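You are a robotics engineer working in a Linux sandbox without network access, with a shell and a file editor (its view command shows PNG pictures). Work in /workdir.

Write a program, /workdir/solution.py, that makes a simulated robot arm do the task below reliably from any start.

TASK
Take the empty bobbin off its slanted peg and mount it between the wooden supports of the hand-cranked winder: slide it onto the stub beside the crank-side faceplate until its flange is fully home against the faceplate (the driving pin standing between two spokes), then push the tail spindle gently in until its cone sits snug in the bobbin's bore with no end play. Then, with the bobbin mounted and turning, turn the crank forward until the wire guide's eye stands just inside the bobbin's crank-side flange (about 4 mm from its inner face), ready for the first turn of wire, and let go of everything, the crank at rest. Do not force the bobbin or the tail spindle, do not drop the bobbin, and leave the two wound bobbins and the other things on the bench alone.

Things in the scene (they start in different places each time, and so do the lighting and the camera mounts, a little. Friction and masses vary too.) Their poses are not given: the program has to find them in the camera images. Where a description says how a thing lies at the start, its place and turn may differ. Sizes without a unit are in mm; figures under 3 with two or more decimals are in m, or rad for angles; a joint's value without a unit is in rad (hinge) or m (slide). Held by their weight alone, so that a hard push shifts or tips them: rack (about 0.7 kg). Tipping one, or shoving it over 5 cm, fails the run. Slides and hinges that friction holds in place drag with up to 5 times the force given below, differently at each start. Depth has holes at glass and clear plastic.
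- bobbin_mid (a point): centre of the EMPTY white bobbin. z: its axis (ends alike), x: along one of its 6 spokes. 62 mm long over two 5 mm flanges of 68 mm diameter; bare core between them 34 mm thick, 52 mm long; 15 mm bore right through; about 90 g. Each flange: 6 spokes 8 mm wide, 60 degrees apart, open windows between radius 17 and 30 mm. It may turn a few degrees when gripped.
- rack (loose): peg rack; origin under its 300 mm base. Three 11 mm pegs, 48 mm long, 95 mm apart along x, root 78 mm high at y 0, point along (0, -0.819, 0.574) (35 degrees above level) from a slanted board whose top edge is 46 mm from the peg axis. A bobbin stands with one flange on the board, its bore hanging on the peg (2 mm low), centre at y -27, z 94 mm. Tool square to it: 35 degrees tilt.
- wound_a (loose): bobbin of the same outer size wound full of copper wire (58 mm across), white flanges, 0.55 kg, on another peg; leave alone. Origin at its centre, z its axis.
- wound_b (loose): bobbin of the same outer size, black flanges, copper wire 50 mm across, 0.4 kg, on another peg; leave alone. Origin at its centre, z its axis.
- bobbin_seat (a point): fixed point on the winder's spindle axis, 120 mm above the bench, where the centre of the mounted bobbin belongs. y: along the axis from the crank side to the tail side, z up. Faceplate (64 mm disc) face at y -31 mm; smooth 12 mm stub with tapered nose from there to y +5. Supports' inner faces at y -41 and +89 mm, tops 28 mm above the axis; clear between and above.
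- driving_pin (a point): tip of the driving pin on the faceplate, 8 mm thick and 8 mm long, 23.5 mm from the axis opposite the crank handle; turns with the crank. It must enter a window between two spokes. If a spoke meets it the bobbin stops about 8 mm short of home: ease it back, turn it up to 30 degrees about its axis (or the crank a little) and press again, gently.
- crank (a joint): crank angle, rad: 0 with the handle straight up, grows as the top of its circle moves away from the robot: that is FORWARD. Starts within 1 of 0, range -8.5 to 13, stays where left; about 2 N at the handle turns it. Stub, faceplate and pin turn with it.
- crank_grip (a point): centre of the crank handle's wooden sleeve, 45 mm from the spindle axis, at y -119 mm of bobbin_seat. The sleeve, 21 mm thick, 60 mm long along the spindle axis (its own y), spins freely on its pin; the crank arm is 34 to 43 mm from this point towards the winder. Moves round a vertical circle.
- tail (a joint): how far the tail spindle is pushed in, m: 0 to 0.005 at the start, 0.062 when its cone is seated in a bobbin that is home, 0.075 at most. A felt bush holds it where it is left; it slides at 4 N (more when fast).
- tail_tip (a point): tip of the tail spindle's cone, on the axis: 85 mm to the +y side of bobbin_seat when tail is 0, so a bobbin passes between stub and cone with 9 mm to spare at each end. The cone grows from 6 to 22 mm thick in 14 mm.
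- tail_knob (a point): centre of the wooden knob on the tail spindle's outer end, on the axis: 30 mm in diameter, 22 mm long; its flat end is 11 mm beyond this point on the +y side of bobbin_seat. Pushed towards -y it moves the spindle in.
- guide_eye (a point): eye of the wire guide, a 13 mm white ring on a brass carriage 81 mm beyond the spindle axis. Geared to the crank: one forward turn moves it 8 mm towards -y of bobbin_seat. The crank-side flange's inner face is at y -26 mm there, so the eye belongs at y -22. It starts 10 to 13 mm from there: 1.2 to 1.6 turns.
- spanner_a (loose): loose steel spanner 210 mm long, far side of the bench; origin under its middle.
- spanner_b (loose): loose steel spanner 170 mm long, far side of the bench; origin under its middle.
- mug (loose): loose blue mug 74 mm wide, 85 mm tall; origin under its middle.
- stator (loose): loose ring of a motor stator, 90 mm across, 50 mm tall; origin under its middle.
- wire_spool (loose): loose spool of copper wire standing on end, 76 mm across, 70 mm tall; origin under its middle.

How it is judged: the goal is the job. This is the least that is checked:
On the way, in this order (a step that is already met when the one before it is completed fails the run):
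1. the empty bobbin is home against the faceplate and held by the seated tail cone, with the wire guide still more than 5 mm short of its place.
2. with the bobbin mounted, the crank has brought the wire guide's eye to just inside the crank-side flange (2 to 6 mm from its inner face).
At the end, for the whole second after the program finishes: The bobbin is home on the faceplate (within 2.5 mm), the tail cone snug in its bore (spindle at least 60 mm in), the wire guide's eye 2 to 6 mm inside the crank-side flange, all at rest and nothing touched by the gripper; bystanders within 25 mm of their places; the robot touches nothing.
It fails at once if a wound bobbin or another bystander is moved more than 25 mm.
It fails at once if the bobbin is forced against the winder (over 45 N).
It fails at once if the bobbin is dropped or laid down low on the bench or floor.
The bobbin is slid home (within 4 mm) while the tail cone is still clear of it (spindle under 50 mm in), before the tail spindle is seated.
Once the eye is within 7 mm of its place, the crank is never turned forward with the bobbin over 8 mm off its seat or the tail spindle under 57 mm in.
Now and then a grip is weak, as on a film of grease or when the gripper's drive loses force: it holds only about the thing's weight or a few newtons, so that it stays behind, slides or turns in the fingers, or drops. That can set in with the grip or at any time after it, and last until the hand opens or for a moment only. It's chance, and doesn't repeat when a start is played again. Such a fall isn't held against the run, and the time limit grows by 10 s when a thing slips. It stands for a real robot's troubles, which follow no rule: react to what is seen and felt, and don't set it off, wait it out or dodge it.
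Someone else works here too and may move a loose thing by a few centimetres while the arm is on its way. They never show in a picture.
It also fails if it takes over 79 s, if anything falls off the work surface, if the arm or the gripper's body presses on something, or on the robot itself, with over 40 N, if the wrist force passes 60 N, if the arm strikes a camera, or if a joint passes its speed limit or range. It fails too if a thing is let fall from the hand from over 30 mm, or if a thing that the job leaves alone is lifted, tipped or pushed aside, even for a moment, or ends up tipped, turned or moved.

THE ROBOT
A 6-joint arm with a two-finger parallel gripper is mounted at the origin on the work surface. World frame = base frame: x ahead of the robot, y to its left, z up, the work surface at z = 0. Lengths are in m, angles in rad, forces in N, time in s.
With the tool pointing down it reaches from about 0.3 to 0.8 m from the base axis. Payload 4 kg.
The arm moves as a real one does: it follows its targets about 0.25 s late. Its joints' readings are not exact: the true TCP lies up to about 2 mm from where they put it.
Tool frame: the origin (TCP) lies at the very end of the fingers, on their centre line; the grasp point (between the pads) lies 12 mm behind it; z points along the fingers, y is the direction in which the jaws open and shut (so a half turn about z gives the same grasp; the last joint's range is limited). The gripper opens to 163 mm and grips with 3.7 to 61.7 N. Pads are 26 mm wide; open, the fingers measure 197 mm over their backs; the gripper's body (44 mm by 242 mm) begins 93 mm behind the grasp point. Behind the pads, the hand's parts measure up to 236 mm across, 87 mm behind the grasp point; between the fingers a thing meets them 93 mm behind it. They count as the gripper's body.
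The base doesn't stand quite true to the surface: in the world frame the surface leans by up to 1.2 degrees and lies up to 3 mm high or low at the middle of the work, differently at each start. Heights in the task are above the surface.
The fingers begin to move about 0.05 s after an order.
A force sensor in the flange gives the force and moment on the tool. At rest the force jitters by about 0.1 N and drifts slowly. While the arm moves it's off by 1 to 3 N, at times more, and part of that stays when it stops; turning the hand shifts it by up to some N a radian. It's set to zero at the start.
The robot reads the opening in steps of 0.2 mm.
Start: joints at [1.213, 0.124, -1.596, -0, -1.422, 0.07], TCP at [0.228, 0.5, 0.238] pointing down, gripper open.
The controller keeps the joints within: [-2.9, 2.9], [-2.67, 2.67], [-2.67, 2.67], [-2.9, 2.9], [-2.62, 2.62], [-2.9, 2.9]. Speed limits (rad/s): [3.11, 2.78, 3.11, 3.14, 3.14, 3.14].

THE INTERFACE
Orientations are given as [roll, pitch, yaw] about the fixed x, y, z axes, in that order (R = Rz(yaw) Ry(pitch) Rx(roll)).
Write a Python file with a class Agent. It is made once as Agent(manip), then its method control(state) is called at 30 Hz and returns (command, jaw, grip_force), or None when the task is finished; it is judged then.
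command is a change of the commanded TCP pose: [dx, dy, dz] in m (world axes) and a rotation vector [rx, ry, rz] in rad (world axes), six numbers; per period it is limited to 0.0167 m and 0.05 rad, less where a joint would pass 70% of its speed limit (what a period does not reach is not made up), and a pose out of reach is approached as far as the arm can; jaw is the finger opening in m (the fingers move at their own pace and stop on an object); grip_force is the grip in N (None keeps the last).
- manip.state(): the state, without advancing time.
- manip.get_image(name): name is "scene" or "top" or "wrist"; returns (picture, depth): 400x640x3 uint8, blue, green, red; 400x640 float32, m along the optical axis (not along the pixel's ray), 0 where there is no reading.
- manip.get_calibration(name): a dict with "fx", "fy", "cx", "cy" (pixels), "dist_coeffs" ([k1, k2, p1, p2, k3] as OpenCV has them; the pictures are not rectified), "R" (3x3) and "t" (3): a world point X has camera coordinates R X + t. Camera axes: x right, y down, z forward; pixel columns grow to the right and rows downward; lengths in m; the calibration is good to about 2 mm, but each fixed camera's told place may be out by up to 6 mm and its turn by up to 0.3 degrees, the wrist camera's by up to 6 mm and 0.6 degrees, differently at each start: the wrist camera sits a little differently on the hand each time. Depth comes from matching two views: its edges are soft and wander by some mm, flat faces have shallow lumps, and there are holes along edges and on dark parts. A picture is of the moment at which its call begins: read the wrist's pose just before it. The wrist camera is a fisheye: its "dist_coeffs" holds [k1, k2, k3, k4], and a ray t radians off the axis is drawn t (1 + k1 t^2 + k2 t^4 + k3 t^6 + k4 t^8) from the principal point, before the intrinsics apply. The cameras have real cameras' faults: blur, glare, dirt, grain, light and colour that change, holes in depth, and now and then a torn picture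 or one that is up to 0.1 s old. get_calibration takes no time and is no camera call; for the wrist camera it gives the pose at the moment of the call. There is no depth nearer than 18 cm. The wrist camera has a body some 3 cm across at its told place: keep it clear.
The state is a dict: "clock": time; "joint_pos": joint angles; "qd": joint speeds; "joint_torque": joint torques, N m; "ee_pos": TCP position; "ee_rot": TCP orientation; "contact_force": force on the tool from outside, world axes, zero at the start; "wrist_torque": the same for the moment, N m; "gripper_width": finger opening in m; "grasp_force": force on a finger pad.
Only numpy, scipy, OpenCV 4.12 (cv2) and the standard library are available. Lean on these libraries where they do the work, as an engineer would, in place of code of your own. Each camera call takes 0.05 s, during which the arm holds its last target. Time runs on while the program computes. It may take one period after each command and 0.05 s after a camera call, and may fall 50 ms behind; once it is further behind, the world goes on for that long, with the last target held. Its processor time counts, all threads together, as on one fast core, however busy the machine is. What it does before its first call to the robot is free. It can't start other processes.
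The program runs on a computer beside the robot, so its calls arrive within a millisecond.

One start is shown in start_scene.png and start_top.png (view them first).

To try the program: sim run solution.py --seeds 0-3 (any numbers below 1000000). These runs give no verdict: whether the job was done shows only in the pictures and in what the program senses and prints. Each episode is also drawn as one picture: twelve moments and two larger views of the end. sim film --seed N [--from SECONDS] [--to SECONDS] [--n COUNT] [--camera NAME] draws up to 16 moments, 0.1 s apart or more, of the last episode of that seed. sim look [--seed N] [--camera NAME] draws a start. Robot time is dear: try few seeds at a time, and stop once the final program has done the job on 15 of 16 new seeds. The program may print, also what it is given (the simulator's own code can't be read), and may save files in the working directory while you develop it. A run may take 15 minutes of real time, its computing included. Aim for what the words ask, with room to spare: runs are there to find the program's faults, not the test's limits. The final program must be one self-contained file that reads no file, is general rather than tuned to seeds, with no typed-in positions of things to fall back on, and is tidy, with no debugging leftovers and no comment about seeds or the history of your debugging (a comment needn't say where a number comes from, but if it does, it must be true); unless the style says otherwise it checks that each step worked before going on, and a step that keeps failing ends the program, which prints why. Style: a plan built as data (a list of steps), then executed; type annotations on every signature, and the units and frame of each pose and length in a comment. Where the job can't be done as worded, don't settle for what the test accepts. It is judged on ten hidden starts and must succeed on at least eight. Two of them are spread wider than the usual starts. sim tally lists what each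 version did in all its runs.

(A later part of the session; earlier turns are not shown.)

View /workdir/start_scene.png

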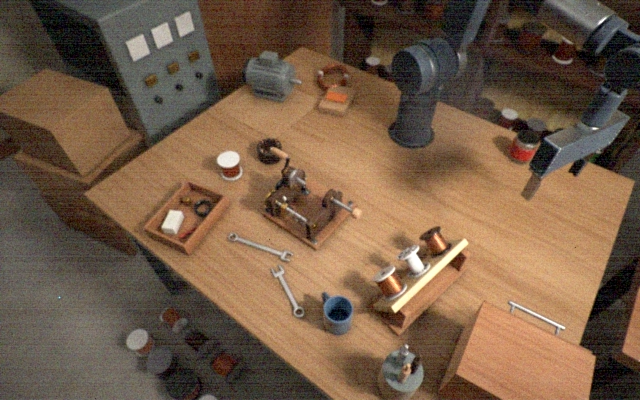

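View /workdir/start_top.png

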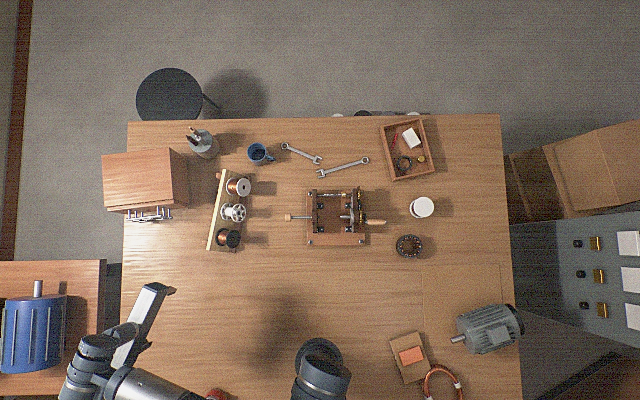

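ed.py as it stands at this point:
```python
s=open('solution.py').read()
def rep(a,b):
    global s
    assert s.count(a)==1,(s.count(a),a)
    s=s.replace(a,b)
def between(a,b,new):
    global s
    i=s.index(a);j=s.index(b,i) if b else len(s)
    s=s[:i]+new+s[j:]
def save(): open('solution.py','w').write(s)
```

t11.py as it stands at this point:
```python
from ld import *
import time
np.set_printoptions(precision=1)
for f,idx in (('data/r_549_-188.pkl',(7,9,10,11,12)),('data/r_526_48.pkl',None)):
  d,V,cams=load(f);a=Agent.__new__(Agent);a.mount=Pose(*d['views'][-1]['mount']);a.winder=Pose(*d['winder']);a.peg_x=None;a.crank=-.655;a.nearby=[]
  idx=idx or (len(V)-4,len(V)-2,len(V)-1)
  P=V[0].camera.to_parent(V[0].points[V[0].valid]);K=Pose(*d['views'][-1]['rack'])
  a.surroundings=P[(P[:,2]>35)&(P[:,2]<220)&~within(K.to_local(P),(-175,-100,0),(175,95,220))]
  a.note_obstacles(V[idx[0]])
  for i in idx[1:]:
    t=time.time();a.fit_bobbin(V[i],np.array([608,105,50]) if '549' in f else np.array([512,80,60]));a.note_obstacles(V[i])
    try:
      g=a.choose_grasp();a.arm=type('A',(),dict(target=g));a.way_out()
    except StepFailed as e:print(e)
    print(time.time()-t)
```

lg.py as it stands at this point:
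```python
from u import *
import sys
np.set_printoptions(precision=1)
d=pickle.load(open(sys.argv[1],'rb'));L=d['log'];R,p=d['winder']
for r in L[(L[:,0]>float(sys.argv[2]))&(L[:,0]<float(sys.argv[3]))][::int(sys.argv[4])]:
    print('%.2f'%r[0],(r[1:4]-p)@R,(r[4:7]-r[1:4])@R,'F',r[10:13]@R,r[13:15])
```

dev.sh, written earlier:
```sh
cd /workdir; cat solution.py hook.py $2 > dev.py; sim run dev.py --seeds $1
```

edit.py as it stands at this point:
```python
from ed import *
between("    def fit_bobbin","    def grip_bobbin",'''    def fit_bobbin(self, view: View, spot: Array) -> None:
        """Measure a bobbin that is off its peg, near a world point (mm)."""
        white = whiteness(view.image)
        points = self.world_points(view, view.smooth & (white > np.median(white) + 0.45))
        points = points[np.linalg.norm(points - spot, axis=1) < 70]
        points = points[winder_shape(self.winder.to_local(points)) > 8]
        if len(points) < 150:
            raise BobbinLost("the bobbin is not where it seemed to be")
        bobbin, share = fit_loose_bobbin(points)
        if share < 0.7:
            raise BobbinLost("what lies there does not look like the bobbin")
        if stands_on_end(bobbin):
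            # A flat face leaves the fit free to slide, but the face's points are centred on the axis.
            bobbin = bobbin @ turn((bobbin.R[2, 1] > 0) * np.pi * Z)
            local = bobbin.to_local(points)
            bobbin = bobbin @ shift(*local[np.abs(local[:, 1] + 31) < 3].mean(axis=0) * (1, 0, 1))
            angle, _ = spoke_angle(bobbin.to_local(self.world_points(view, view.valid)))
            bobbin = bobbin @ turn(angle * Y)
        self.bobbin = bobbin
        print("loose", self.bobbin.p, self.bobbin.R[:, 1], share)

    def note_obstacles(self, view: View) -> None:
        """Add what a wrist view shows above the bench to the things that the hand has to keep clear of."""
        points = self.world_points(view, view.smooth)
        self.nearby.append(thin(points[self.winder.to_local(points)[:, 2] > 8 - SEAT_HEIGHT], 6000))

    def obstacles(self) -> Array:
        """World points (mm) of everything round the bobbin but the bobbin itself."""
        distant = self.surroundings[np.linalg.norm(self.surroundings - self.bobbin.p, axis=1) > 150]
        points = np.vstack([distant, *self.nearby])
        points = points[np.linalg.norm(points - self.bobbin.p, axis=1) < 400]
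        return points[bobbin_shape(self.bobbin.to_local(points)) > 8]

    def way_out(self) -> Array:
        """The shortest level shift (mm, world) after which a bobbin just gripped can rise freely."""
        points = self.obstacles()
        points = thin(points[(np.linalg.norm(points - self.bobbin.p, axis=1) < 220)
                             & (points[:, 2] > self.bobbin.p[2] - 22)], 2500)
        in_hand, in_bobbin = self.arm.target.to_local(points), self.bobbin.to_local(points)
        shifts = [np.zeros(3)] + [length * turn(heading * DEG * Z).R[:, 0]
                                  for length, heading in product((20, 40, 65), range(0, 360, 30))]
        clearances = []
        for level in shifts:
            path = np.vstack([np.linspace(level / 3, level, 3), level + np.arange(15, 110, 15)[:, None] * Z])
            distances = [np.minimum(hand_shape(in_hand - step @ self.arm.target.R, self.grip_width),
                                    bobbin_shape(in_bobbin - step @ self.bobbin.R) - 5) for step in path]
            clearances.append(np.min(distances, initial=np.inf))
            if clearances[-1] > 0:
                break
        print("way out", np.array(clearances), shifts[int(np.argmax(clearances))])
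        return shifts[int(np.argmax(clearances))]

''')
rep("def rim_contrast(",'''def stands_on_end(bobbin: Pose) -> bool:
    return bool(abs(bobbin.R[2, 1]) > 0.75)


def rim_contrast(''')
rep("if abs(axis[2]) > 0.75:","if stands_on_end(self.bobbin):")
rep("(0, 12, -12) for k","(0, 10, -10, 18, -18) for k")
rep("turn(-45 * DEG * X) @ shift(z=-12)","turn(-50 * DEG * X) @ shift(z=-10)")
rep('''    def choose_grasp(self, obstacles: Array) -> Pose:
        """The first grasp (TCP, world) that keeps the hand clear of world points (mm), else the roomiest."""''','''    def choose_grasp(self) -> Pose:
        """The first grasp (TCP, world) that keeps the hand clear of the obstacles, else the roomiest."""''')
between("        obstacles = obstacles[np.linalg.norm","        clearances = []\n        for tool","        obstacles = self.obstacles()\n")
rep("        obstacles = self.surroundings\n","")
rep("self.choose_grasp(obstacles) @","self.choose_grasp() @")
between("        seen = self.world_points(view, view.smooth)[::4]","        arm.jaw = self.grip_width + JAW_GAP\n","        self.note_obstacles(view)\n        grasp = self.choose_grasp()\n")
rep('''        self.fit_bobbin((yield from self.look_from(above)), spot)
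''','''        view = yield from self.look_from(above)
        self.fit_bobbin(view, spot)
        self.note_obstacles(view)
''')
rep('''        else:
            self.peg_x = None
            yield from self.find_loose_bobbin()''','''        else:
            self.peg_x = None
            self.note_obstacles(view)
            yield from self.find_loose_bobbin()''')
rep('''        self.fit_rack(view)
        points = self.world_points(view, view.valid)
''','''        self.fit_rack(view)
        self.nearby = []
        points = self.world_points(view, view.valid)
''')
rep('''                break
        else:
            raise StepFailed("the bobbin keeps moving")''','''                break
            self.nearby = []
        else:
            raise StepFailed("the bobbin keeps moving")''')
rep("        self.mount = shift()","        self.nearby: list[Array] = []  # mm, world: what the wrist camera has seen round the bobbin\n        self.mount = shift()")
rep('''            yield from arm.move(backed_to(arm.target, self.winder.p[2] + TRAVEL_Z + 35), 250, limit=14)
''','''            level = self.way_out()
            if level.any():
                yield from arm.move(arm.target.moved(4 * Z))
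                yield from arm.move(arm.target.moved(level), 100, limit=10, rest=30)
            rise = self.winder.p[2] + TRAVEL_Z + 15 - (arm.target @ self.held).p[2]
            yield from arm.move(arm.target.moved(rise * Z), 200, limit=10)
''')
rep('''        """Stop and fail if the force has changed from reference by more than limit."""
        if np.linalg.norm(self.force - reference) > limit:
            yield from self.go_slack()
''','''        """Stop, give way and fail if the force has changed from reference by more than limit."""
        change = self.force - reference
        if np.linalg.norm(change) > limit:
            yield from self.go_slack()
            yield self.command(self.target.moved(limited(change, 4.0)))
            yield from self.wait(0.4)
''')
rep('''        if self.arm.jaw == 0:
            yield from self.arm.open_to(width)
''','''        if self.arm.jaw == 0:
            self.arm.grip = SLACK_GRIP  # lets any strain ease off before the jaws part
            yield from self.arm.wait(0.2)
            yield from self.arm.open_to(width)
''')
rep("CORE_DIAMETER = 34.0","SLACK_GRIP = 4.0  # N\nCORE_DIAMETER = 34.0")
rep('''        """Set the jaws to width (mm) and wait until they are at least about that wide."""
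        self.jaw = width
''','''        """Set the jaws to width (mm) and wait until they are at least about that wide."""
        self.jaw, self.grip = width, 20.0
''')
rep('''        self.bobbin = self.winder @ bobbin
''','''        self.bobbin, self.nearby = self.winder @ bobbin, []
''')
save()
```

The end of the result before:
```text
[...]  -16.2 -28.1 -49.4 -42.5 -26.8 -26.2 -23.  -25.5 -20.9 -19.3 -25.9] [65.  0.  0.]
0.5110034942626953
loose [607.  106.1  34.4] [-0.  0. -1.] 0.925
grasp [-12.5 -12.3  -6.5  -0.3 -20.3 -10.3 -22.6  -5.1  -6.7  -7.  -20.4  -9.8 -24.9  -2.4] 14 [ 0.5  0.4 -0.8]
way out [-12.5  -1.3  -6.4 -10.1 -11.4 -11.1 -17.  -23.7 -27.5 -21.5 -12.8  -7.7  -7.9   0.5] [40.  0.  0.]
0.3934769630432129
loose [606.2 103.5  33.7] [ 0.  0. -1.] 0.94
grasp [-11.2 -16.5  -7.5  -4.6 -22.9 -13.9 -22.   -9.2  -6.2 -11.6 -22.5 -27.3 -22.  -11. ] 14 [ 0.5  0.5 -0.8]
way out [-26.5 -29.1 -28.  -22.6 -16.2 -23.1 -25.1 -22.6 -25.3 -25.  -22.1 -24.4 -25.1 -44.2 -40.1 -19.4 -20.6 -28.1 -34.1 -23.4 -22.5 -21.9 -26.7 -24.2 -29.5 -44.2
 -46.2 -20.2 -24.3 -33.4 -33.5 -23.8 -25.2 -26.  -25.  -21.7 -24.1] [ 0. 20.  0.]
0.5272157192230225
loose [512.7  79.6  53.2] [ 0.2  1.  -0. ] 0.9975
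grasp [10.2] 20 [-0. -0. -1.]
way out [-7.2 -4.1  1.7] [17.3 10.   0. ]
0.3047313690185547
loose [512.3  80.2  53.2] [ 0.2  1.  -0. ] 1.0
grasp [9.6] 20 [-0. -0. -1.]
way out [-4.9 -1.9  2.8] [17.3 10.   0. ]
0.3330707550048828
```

```bash
cd /workdir; cat > edit.py <<'E'
from ed import *
between("            # A flat face leaves","        self.bobbin = bobbin\n",'''            # A flat face leaves the fit free to slide, so the axis is taken from the face's extent.
            bobbin = bobbin @ turn((bobbin.R[2, 1] > 0) * np.pi * Z)
            seen = self.world_points(view, view.valid)
            local = bobbin.to_local(seen)
            face = local[(np.abs(local[:, 1] + 31) < 2.5) & (np.hypot(local[:, 0], local[:, 2]) < 48)]
            bobbin = bobbin @ shift(*np.percentile(face, (1, 99), axis=0).mean(axis=0) * (1, 0, 1))
            bobbin = bobbin @ turn(spoke_angle(bobbin.to_local(seen))[0] * Y)
''')
between("    def way_out","    def grip_bobbin",'''    def way_out(self) -> tuple[Array, Array]:
        """How a bobbin just gripped gets clear of what is round it: the shortest level shift (mm, world)
        after which it can rise, and the world shift per mm of rise: upright or back along the fingers."""
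        tool, points = self.arm.target, self.obstacles()
        points = thin(points[(np.linalg.norm(points - self.bobbin.p, axis=1) < 220)
                             & (points[:, 2] > self.bobbin.p[2] - 22)], 2000)
        in_hand, in_bobbin = tool.to_local(points), self.bobbin.to_local(points)
        levels = [np.zeros(3)] + [length * turn(heading * DEG * Z).R[:, 0]
                                  for length, heading in product((20, 40, 65), range(0, 360, 45))]
        ways = list(product(levels, (Z, tool.R[:, 2] / tool.R[2, 2])))
        clearances = []
        for level, rise in ways:
            path = np.vstack([np.linspace(level / 3, level, 3), level + np.arange(15, 110, 15)[:, None] * rise])
            distances = [np.minimum(hand_shape(in_hand - step @ tool.R, self.grip_width),
                                    bobbin_shape(in_bobbin - step @ self.bobbin.R) - 7) for step in path]
            clearances.append(np.min(distances, initial=np.inf))
            if clearances[-1] > 0:
                break
        print("way out", max(clearances), ways[int(np.argmax(clearances))])
        return ways[int(np.argmax(clearances))]

''')
rep("level = self.way_out()","level, rise = self.way_out()")
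rep('''            rise = self.winder.p[2] + TRAVEL_Z + 15 - (arm.target @ self.held).p[2]
            yield from arm.move(arm.target.moved(rise * Z), 200, limit=10)
''','''            height = self.winder.p[2] + TRAVEL_Z + 15 - (arm.target @ self.held).p[2]
            yield from arm.move(arm.target.moved(100 * rise + (height - 100) * Z * (rise[2] == Z[2])), 200, limit=10)
'''.replace("arm.target.moved(100 * rise + (height - 100) * Z * (rise[2] == Z[2])), 200, limit=10)","arm.target.moved(100 * rise), 160, limit=10)\n            yield from arm.move(arm.target.moved((height - 100) * Z))"))
save()
E
python3 edit.py; OMP_NUM_THREADS=1 python3 t11.py;  mv data/r_* old/; time bash dev.sh 10,12,16,17 inj.py > o2.txt; grep -v "rack \[\|{-95\|offset" o2.txt
```

```text
loose [611.2 106.7  33.2] [-0.  0. -1.] 0.9875
grasp [-11.5  -6.1 -12.9 -20.3  -8.9  -1.1  -3.6  -6.2 -23.9 -20.2 -10.3   5.4] 14 [ 0.4  0.5 -0.8]
way out 0.44978248123173614 (array([ 28.3, -28.3,   0. ]), array([-0.5, -0.7,  1. ]))
0.5642311573028564
loose [611.3 106.5  34.3] [-0.  0. -1.] 0.8425
grasp [ -6.1 -13.6 -11.2  -9.2  -1.4 -20.2  -8.5 -22.9  -3.6 -10.2  -3.7 -20.3 -26.5   1. ] 14 [ 0.2  0.6 -0.8]
way out 1.3484099858353602 (array([0., 0., 0.]), array([0., 0., 1.]))
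0.3183877468109131
loose [611.7 106.2  34.4] [-0.  0. -1.] 0.925
grasp [-12.7 -11.9  -6.   -0.6 -20.4  -9.5 -23.4  -3.8  -8.   -4.4 -20.2 -10.9 -27.5   0.7] 14 [ 0.2  0.6 -0.8]
way out -3.39203359031616 (array([65.,  0.,  0.]), array([-0.2, -0.8,  1. ]))
0.5854437351226807
loose [611.4 106.8  33.8] [ 0.  0. -1.] 0.94
grasp [-13.  -14.2  -6.6  -8.7 -22.4 -10.1 -23.   -6.3  -6.8 -16.4 -22.5 -21.9 -24.1 -11.1] 14 [ 0.1  0.7 -0.8]
there is no room for the hand round the bobbin
0.2815535068511963
loose [512.7  79.6  53.2] [ 0.2  1.  -0. ] 0.9975
grasp [10.2] 20 [-0. -0. -1.]
way out 0.5811992555388317 (array([-14.1,  14.1,   0. ]), array([0., 0., 1.]))
0.3394498825073242
loose [512.3  80.2  53.2] [ 0.2  1.  -0. ] 1.0
grasp [9.6] 20 [-0. -0. -1.]
way out 0.1351579453483822 (array([-14.1,  14.1,   0. ]), array([0., 0., 1.]))
0.3957831859588623
seed 10: stopped at 29.40 s: the force at the wrist passed 60 N (29.4 s, 0.49 s of it while the program computed)
  peaks (forces smoothed over 0.04 s; joint_speed as a share of its limit): {'wrist_N': 62.46, 'joint_speed': 0.69}
  printed:
    survey [ 549.01 -188.37  121.9 ] 25.393657684326172 [492.47 212.52   5.65] 13.536325454711914
      0.0 s  done: survey the bench
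    /workdir/data/r_549_-188.pkl
    winder [ 544.89 -187.08  121.12] [ 0.4   0.73 -1.03] [ 2.94 -3.51 -2.34] 0.956
      8.3 s  done: measure the winder
     10.3 s  done: find the empty bobbin
    grasp [95.22] 6 [-0.04 -0.57 -0.82]
    grasp [19.41] 6 [-0.04 -0.57 -0.82]
     14.7 s  done: grip the bobbin
    held [  0.71 -14.78  -0.06] 0.2964571197781127 [0.63 0.   0.  ]
    INJECT 0 16.3833 [580.42 120.09 132.08]
     16.6 s  failed to lift the bobbin out: the bobbin has left the jaws, which are at 40 mm
    blob 0.5455729365348816 284 191
    loose [609.34 109.64  33.27] [-0.02  0.   -1.  ] 0.9925
     23.9 s  done: find the empty bobbin
    grasp [ -7.52  -7.24 -14.29 -10.31 -19.03 -20.1   -6.33 -19.09  -4.67 -16.42 -25.02 -17.15 -19.16  -8.6 ] 14 [-0.01  0.64 -0.77]
    loose [609.31 109.71  33.13] [-0.02  0.02 -1.  ] 0.9675
    grasp [ -6.74  -6.46 -17.02 -10.13 -18.58 -21.78  -5.18 -18.    -7.58 -17.75 -23.98 -19.04 -19.44  -6.89] 14 [ 0.54 -0.31 -0.78]
seed 12: ran (72.07 s, 0.6 s of it while the program computed)
  peaks (forces smoothed over 0.04 s; joint_speed as a share of its limit): {'wrist_N': 17.32, 'joint_speed': 0.62}
  printed:
    survey [525.81  48.28 115.1 ] 23.192039489746094 [542.47 362.52  -6.68] 14.633530616760254
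      0.0 s  done: survey the bench
    /workdir/data/r_526_48.pkl
    winder [521.73  44.25 120.22] [-0.54 -0.89 -5.09] [-0.98  0.06  5.56] 0.9586666666666667
      7.5 s  done: measure the winder
      9.3 s  done: find the empty bobbin
    grasp [89.85] 6 [-0.   -0.58 -0.81]
    grasp [18.66] 6 [ 0.   -0.58 -0.81]
     13.7 s  done: grip the bobbin
    held [  0.38 -15.09  -0.06] 0.19562398047898025 [0.4 0.  0. ]
     15.8 s  done: lift the bobbin out
    held [  1.12 -15.42   0.45] 0.3517032485998526 [ 0.73 -0.33  0.51]
    INJECT 2 18.175 [520.11  86.98 132.7 ]
     18.7 s  failed to carry the bobbin to the winder: the bobbin has left the jaws, which are at 19 mm
    blob 0.5335035920143127 288 231
    loose [480.7   90.98  52.87] [ 0.14  0.99 -0.01] 1.0
     25.8 s  done: find the empty bobbin
    grasp [13.71] 19 [-0.   -0.01 -1.  ]
    loose [480.68  91.46  52.88] [ 0.12  0.99 -0.01] 1.0
    grasp [13.46] 19 [-0.   -0.01 -1.  ]
     29.6 s  done: grip the bobbin
    way out 4.990415418219829 (array([0., 0., 0.]), array([0., 0., 1.]))
     31.3 s  done: lift the bobbin out
    held [  1.03 -14.87   0.31] 0.3652393133743261 [ 1.3  -0.42  0.37]
     34.0 s  done: carry the bobbin to the winder
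    push 35.68032808192118 43.32826682738634 6.763305921515957 0.0 True
    held [  0.75 -14.46  -0.07] 0.3600101874312696 [-0.29  0.    0.  ]
    stopped at [0.05 7.26 0.45] [-1.65  0.14 -0.49]
    A spoke has met the driving pin 7 mm short of home; turning the bobbin.
    push 42.84907803942536 42.963332810568744 8.111475004623559 0.0 True
    held [  0.86 -14.46  -0.07] 0.3428641251911192 [0.12 0.   0.  ]
    stopped at [-0.02  0.18  0.13] [-1.28  0.08 -3.23]
     42.6 s  done: slide the bobbin home
    bobbin [ 0.    1.5  -2.27]
    knob 194.97663794565096
     45.4 s  done: let go of the bobbin
    push 59.58913549099163 59.976637945650964 15.603264102437695 8.800767292929784 True
    knob 134.85345403102627
     54.6 s  done: seat the tail spindle
    crank -0.737752074152898 eye -10.322750102697105 -11.262085217718964
     66.8 s  done: crank the guide to its place
    crank 2.5371136302675934 eye -21.829688998846656 -18.59933559530337
    The eye is 4.2 mm inside the flange.
     69.4 s  done: check the guide
    final [ 0.   -0.07 -0.39] 134.67856834019784
     70.7 s  done: check the mounting
    q range [-0.23 -0.4  -2.26 -0.41 -1.77 -1.77] [ 1.21  0.69 -1.21  0.49 -0.67  0.47]
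seed 16: ran (65.99 s, 0.57 s of it while the program computed)
  peaks (forces smoothed over 0.04 s; joint_speed as a share of its limit): {'wrist_N': 19.32, 'joint_speed': 0.55}
  printed:
    survey [ 462.74 -131.18  124.98] 26.251075744628906 [487.5  247.48   0.76] 14.369527816772461
      0.0 s  done: survey the bench
    /workdir/data/r_463_-131.pkl
    winder [ 463.62 -125.65  124.28] [-0.56  0.06 -2.48] [ 0.55 -4.61  2.92] 0.9513333333333334
      7.9 s  done: measure the winder
      9.9 s  done: find the empty bobbin
    grasp [79.62] 6 [ 0.11 -0.57 -0.81]
    grasp [18.54] 6 [ 0.12 -0.57 -0.81]
     14.2 s  done: grip the bobbin
    held [  0.28 -14.62  -0.06] 0.2495487134545428 [0.14 0.   0.  ]
    INJECT 0 16.0 [597.96 181.23 130.14]
     16.3 s  failed to lift the bobbin out: the bobbin has left the jaws, which are at 40 mm
    blob 0.5089507699012756 273 196
    loose [626.79 178.71  31.99] [ 0.   -0.01 -1.  ] 0.9775
     23.5 s  done: find the empty bobbin
    grasp [ -5.96 -21.53  26.4 ] 13 [-0.08  0.63 -0.77]
    loose [625.41 179.22  31.73] [-0.   -0.01 -1.  ] 0.9025
    grasp [ -6.48 -22.01  27.44] 14 [-0.1   0.63 -0.77]
     27.7 s  done: grip the bobbin
    way out 3.6552698825199457 (array([0., 0., 0.]), array([0., 0., 1.]))
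     30.1 s  done: lift the bobbin out
    held [-16.42   9.48  51.53] 0.221096397226698 [ 2.27 -3.65  1.56]
    The bobbin has slipped by 4 mm and 2 degrees.
    held [-16.27   9.07  51.67] 0.23904816881429716 [ 0.15 -0.41  0.14]
     34.2 s  done: carry the bobbin to the winder
    push 40.40658741609459 43.26496703825549 6.320222462959715 0.0 True
    held [-16.14   9.48  51.53] 0.15528627741583936 [0.13 0.   0.  ]
    stopped at [ 0.49  2.88 -0.14] [-1.75  0.08  0.38]
     37.5 s  done: slide the bobbin home
    bobbin [ 0.    0.02 -1.79]
    knob 194.53011544465403
     40.8 s  done: let go of the bobbin
    push 59.61708222155253 59.53011544465403 13.38329150262957 5.720658023317407 True
    knob 135.64812567062927
     49.9 s  done: seat the tail spindle
    crank 0.9289134160484541 eye -12.356776919963252 -11.174047625015334
     60.7 s  done: crank the guide to its place
    crank 2.470897117960988 eye -21.84750027881935 -18.701456357259275
    The eye is 4.2 mm inside the flange.
     63.3 s  done: check the guide
    final [ 0.   -0.81 -0.24] 135.46907831236084
     64.6 s  done: check the mounting
    q range [-0.57 -0.35 -2.08 -0.82 -1.61 -2.11] [ 1.21  0.69 -1.21  0.71 -1.07  0.07]
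seed 17: ran (70.09 s, 0.62 s of it while the program computed)
  peaks (forces smoothed over 0.04 s; joint_speed as a share of its limit): {'wrist_N': 55.27, 'joint_speed': 0.55}
  printed:
    survey [ 462.28 -129.05  113.4 ] 26.41031837463379 [512.49 372.46  -0.02] 13.995894432067871
      0.0 s  done: survey the bench
    /workdir/data/r_462_-129.pkl
    winder [ 464.9  -130.6   119.22] [ 0.88 -0.22 -2.18] [0.42 1.49 6.63] 0.9553333333333334
      7.9 s  done: measure the winder
     10.1 s  done: find the empty bobbin
    grasp [100.05] 6 [ 0.04 -0.56 -0.83]
    grasp [18.46] 6 [ 0.04 -0.56 -0.83]
     14.4 s  failed to grip the bobbin: the pads press with only 8 N
    grasp [18.46] 6 [ 0.04 -0.56 -0.83]
    grasp [18.62] 6 [ 0.04 -0.56 -0.83]
     18.1 s  done: grip the bobbin
    held [  0.97 -14.93  -0.06] 0.2714919523881725 [1. 0. 0.]
    INJECT 0 19.825 [426.8  264.87 133.96]
     20.1 s  failed to lift the bobbin out: the bobbin has left the jaws, which are at 40 mm
    blob 0.5825830101966858 249 233
    loose [464.26 261.91  36.26] [ 0.    0.02 -1.  ] 0.99
     26.4 s  done: find the empty bobbin
    grasp [-9.15 16.53] 13 [ 0.39  0.52 -0.76]
    loose [463.21 261.68  36.69] [ 0.01  0.02 -1.  ] 0.955
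    grasp [-9.75 16.2 ] 13 [ 0.4   0.53 -0.75]
     31.1 s  done: grip the bobbin
    way out 2.2159693668869664 (array([0., 0., 0.]), array([0., 0., 1.]))
     33.6 s  done: lift the bobbin out
    held [-16.13  10.31  52.01] 0.24058534475394477 [ 2.6  -1.99  2.06]
    The bobbin has slipped by 3 mm and 2 degrees.
    held [-15.85   9.03  52.33] 0.23063433562450147 [ 0.28 -1.28  0.32]
     37.7 s  done: carry the bobbin to the winder
    push 40.08236932536641 43.2367495201634 6.985750109488569 0.0 True
    held [-15.37  10.31  52.01] 0.13853792277618684 [0.48 0.   0.  ]
    stopped at [ 0.49  3.08 -0.01] [-2.68  0.08  1.12]
    A spoke has met the driving pin 3 mm short of home; turning the bobbin.
    push 32.85380416826803 43.15782770562807 6.773166749065376 0.0 True
    held [-15.37  10.31  52.01] 0.12377935002431001 [0.48 0.   0.  ]
    stopped at [ 0.44 10.06  0.57] [-1.03 -0.02  3.88]
    A spoke has met the driving pin 10 mm short of home; turning the bobbin.
    push 32.62607484153397 43.022535407681154 6.5006643895184375 0.0 True
    held [-15.07  10.31  52.01] 0.18875331879331192 [0.78 0.   0.  ]
    stopped at [ 0.96 10.69 -0.45] [-3.48  0.1   2.35]
    A spoke has met the driving pin 11 mm short of home; turning the bobbin.
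    push 39.42464478676072 43.19002991961302 6.357220005903032 0.0 True
    held [-15.44  10.31  52.01] 0.06773704596150827 [-0.37  0.    0.  ]
    stopped at [0.44 3.65 0.35] [-0.07 -0.04  2.45]
    A spoke has met the driving pin 4 mm short of home; turning the bobbin.
     57.2 s  failed to slide the bobbin home: the hand met something with over 10 N
    held [-15.92  13.96  55.94] 0.20487284800547456 [-0.85  3.65  3.94]
    The bobbin has slipped by 4 mm and 4 degrees.
    held [-6.97 18.03 79.75] 0.19180517540154923 [ 8.95  4.08 23.81]
    The bobbin has slipped by 10 mm and 24 degrees.
    held [-8.49 22.71 83.8 ] 0.16263191196284854 [-1.53  4.68  4.05]
    The bobbin has slipped by 5 mm and 4 degrees.
     62.3 s  failed to carry the bobbin to the winder: the hand met something with over 10 N
    held [-8.54 22.99 84.18] 0.200435750063146 [-0.04  0.28  0.38]
     64.7 s  failed to carry the bobbin to the winder: the hand met something with over 10 N
    held [-8.34 22.7  84.37] 0.19450824787694765 [ 0.19 -0.01  0.57]
     66.7 s  failed to carry the bobbin to the winder: the hand met something with over 10 N
    held [-8.37 22.76 84.32] 0.2074606642100187 [-0.02  0.05  0.52]
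     68.8 s  failed to carry the bobbin to the winder: the hand met something with over 10 N
    Giving up: could not carry the bobbin to the winder: the hand met something with over 10 N
    q range [-0.58 -0.69 -2.46 -1.   -1.86 -2.13] [ 1.21  0.71 -1.31  0.96 -0.49  0.07]
seed 10 drawn, picture: /workdir/pics/film_28_10.png
seed 12 drawn, picture: /workdir/pics/film_28_12.png
seed 16 drawn, picture: /workdir/pics/film_28_16.png
seed 17 drawn, picture: /workdir/pics/film_28_17.png
4 run

real	4m15.708s
user	0m0.068s
sys	0m0.022s
```

```bash
cd /workdir; python3 lg.py data/r_549_-188.pkl 27.5 30 2;  python3 lg.py data/r_462_-129.pkl 55.5 57.5 2; sim film --seed 10 --from 27.8 --to 29.4 --n 6 --camera wrist
```

View /workdir/pics/film_28_10.png

```text
27.51 [ 35.1 258.7  19.3] [ -6.2  36.2 -12.2] F [ 1.5  2.5 -0.1] [90.  0.]
27.57 [ 34.1 260.8  17.5] [ -6.6  38.4 -12.9] F [1.3 2.  0. ] [90.  0.]
27.64 [ 33.2 262.9  15.8] [ -6.9  40.2 -13.5] F [ 1.2  2.  -0.4] [90.  0.]
27.71 [ 32.3 265.   14.3] [ -7.2  41.6 -14.1] F [ 1.6  1.7 -0.4] [90.  0.]
27.77 [ 31.5 267.3  12.8] [ -7.4  42.4 -14.5] F [ 1.7  1.7 -0.5] [90.  0.]
27.84 [ 30.8 269.8  12.2] [ -7.6  42.6 -15.4] F [ 1.8  2.  -0.5] [90.  0.]
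27.91 [ 30.8 273.1  12.1] [ -8.3  41.5 -16.7] F [ 1.5  1.6 -0.7] [90.  0.]
27.98 [ 30.3 276.5  11.2] [ -8.3  39.8 -16.8] F [ 1.9  1.8 -1. ] [90.  0.]
28.04 [ 29.2 279.6   9.4] [ -7.6  37.9 -15.7] F [ 1.5  1.9 -0.7] [90.  0.]
28.11 [ 28.4 282.6   7.8] [ -7.   35.6 -14.4] F [ 1.8  1.7 -0.8] [90.  0.]
28.18 [ 27.7 285.1   6.3] [ -6.1  33.  -13.3] F [ 1.9  1.7 -0.3] [90.  0.]
28.24 [ 26.9 286.9   4.7] [ -3.5  30.2 -14.3] F [ 1.8  2.  -0.1] [90.  0.]
28.31 [ 26.3 288.1   3.5] [  0.4  27.2 -17.7] F [ 2.   2.3 -0.2] [90.  0.]
28.38 [ 26.5 288.6   2.4] [  4.7  24.2 -22.8] F [ 1.8  2.4 -0.5] [90.  0.]
28.44 [ 27.2 287.9   0.5] [  9.2  22.  -28.2] F [ 1.9  2.4 -0.3] [90.  0.]
28.51 [ 29.  287.6  -2.3] [ 13.1  19.2 -33.3] F [ 1.8  2.  -0.1] [90.  0.]
28.57 [ 33.  287.5  -5.9] [ 14.9  16.1 -37.7] F [ 1.9  2.7 -0. ] [90.  0.]
28.64 [ 37.9 285.8 -11.3] [ 15.5  14.8 -40. ] F [ 1.6  2.7 -0.1] [90.  0.]
28.71 [ 42.9 283.2 -18.3] [ 15.5  14.8 -39.8] F [ 1.8  2.9 -0.6] [90.  0.]
28.77 [ 47.8 280.1 -26. ] [ 14.5  15.7 -37.6] F [ 1.7  2.3 -0.5] [90.  0.]
28.84 [ 52.7 277.  -33.7] [ 12.2  17.4 -33.5] F [ 2.1  1.8 -0.4] [90.  0.]
28.91 [ 57.3 274.  -40.9] [  8.6  19.8 -27.6] F [ 2.3  2.  -0.2] [90.  0.]
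28.98 [ 61.3 271.5 -47.3] [  4.6  22.3 -21.2] F [ 2.3  2.1 -0.1] [90.  0.]
29.04 [ 65.3 270.4 -51.4] [  0.4  13.7 -10. ] F [-0.2  2.2 10. ] [90.  15.8]
29.11 [ 70.  270.7 -51.6] [-4.7 -0.3  0.2] F [-2.2  2.  26.2] [90.  11.9]
29.18 [ 72.6 269.7 -51.4] [-7.3  0.7  0. ] F [-1.4  2.8 24. ] [90.  12.3]
29.24 [ 73.4 268.4 -51.6] [-8.2  2.   0.1] F [-0.2  6.2 24.7] [90. 13.]
29.31 [ 73.1 266.2 -51.6] [-7.8  4.2  0.2] F [-7.8 14.1 27.9] [90.  22.4]
55.52 [-0.7 21.1 -4.7] [-0.1 13.3 -0.1] F [ 0.  11.   2.4] [68. 35.]
55.59 [-0.9 21.5 -4.5] [ 0.1 19.4 -0.3] F [1.2 4.  0.5] [68. 35.]
55.66 [-1.2 23.5 -4. ] [ 0.4 23.8 -0.7] F [ 2.8 -0.8 -0.4] [68. 35.]
55.73 [-1.6 28.1 -4. ] [ 0.8 25.  -0.8] F [ 2.2 -1.2 -0.9] [68. 35.]
55.79 [-1.5 34.  -4. ] [ 0.7 23.6 -0.8] F [ 0.9 -0.8 -0.5] [68. 35.]
55.86 [-1.1 40.3 -4.2] [ 0.3 19.8 -0.6] F [ 0.4 -0.9  0.2] [68. 35.]
55.92 [-0.8 46.3 -4.4] [-0.  14.2 -0.3] F [ 0.  -0.6 -0.3] [68. 35.]
55.99 [-0.6 51.4 -4.6] [-0.2  9.2 -0.2] F [ 0.3  0.5 -0.1] [68. 35.]
56.06 [-0.5 55.  -4.7] [-0.3  5.5 -0.1] F [0.2 0.7 0.3] [68. 35.]
56.12 [-0.6 57.3 -4.7] [-0.2  3.2 -0.1] F [-0.3 -0.2  0.1] [68. 35.]
56.19 [-0.7 58.6 -4.6] [-0.1  1.9 -0.2] F [-0.4 -0.4 -0. ] [68. 35.]
56.26 [-0.8 59.3 -4.5] [-0.3  1.2 -0.2] F [ 0.1 -0.4 -0.1] [68. 35.]
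56.33 [-1.1 59.6 -4.3] [-0.5  0.8 -0.3] F [ 0.4 -0.2  0.2] [68. 35.]
56.39 [-1.8 60.3 -3.8] [-0.3  0.1 -0.7] F [ 0.3 -0.3  0.1] [68. 35.]
56.46 [-2.3 61.5 -3.1] [-0.3 -1.1 -1.4] F [ 0.1  0.2 -0.4] [68. 35.]
56.52 [-2.2 62.1 -2.4] [-0.7 -1.7 -2. ] F [-0.1  0.3 -0.2] [68. 35.]
56.59 [-1.8 62.4 -2.3] [-1.1 -2.  -2.1] F [-0.5 -0.   0.2] [68. 35.]
56.66 [-1.3 62.5 -3.1] [-1.7 -2.1 -1.4] F [-0.7 -0.3  0.2] [68.  35.1]
56.73 [-0.7 62.  -2.8] [0. 0. 0.] F [-0.1  1.6 10.2] [68.  44.6]
56.79 [-0.2 61.8 -1.8] [-0.4  0.9  2.9] F [-0.   4.5 22. ] [67.7 50.2]
56.86 [ 0.1 62.1 -1.2] [-0.7  0.6  2.4] F [-2.4  3.5 25.6] [67.7 51.9]
56.92 [-0.1 62.2 -0.8] [-0.5  0.6  2. ] F [-2.4  0.6 17.6] [67.7 42. ]
56.99 [-0.2 62.2 -0.5] [-0.4  0.6  1.7] F [-1.  -0.7  6.2] [68. 37.]
57.06 [-0.4 62.4 -0.1] [-0.2  0.4  1.3] F [-0.7 -0.7  1. ] [68.  35.2]
57.12 [-0.7 62.7  0.3] [0.1 0.1 0.8] F [-0.2 -0.1  0.1] [68. 35.]
57.19 [-0.9 63.   0.7] [ 0.4 -0.2  0.4] F [-0.6  0.1  0.3] [68. 35.]
57.26 [-1.1 63.1  0.8] [ 0.5 -1.1  0.3] F [-0.7  0.1  0.2] [68. 35.]
57.33 [-1.2 63.2  0.8] [ 0.6 -2.4  0.4] F [-0.5 -0.   0.4] [68. 35.]
57.39 [-1.1 63.1  0.8] [ 0.5 -3.   0.3] F [-0.3 -0.   0.4] [68. 35.]
57.46 [-0.9 62.8  0.9] [ 0.3 -2.7  0.2] F [-0.4  0.1  0.5] [68. 35.]
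picture: /workdir/pics/part_2_10.png
```

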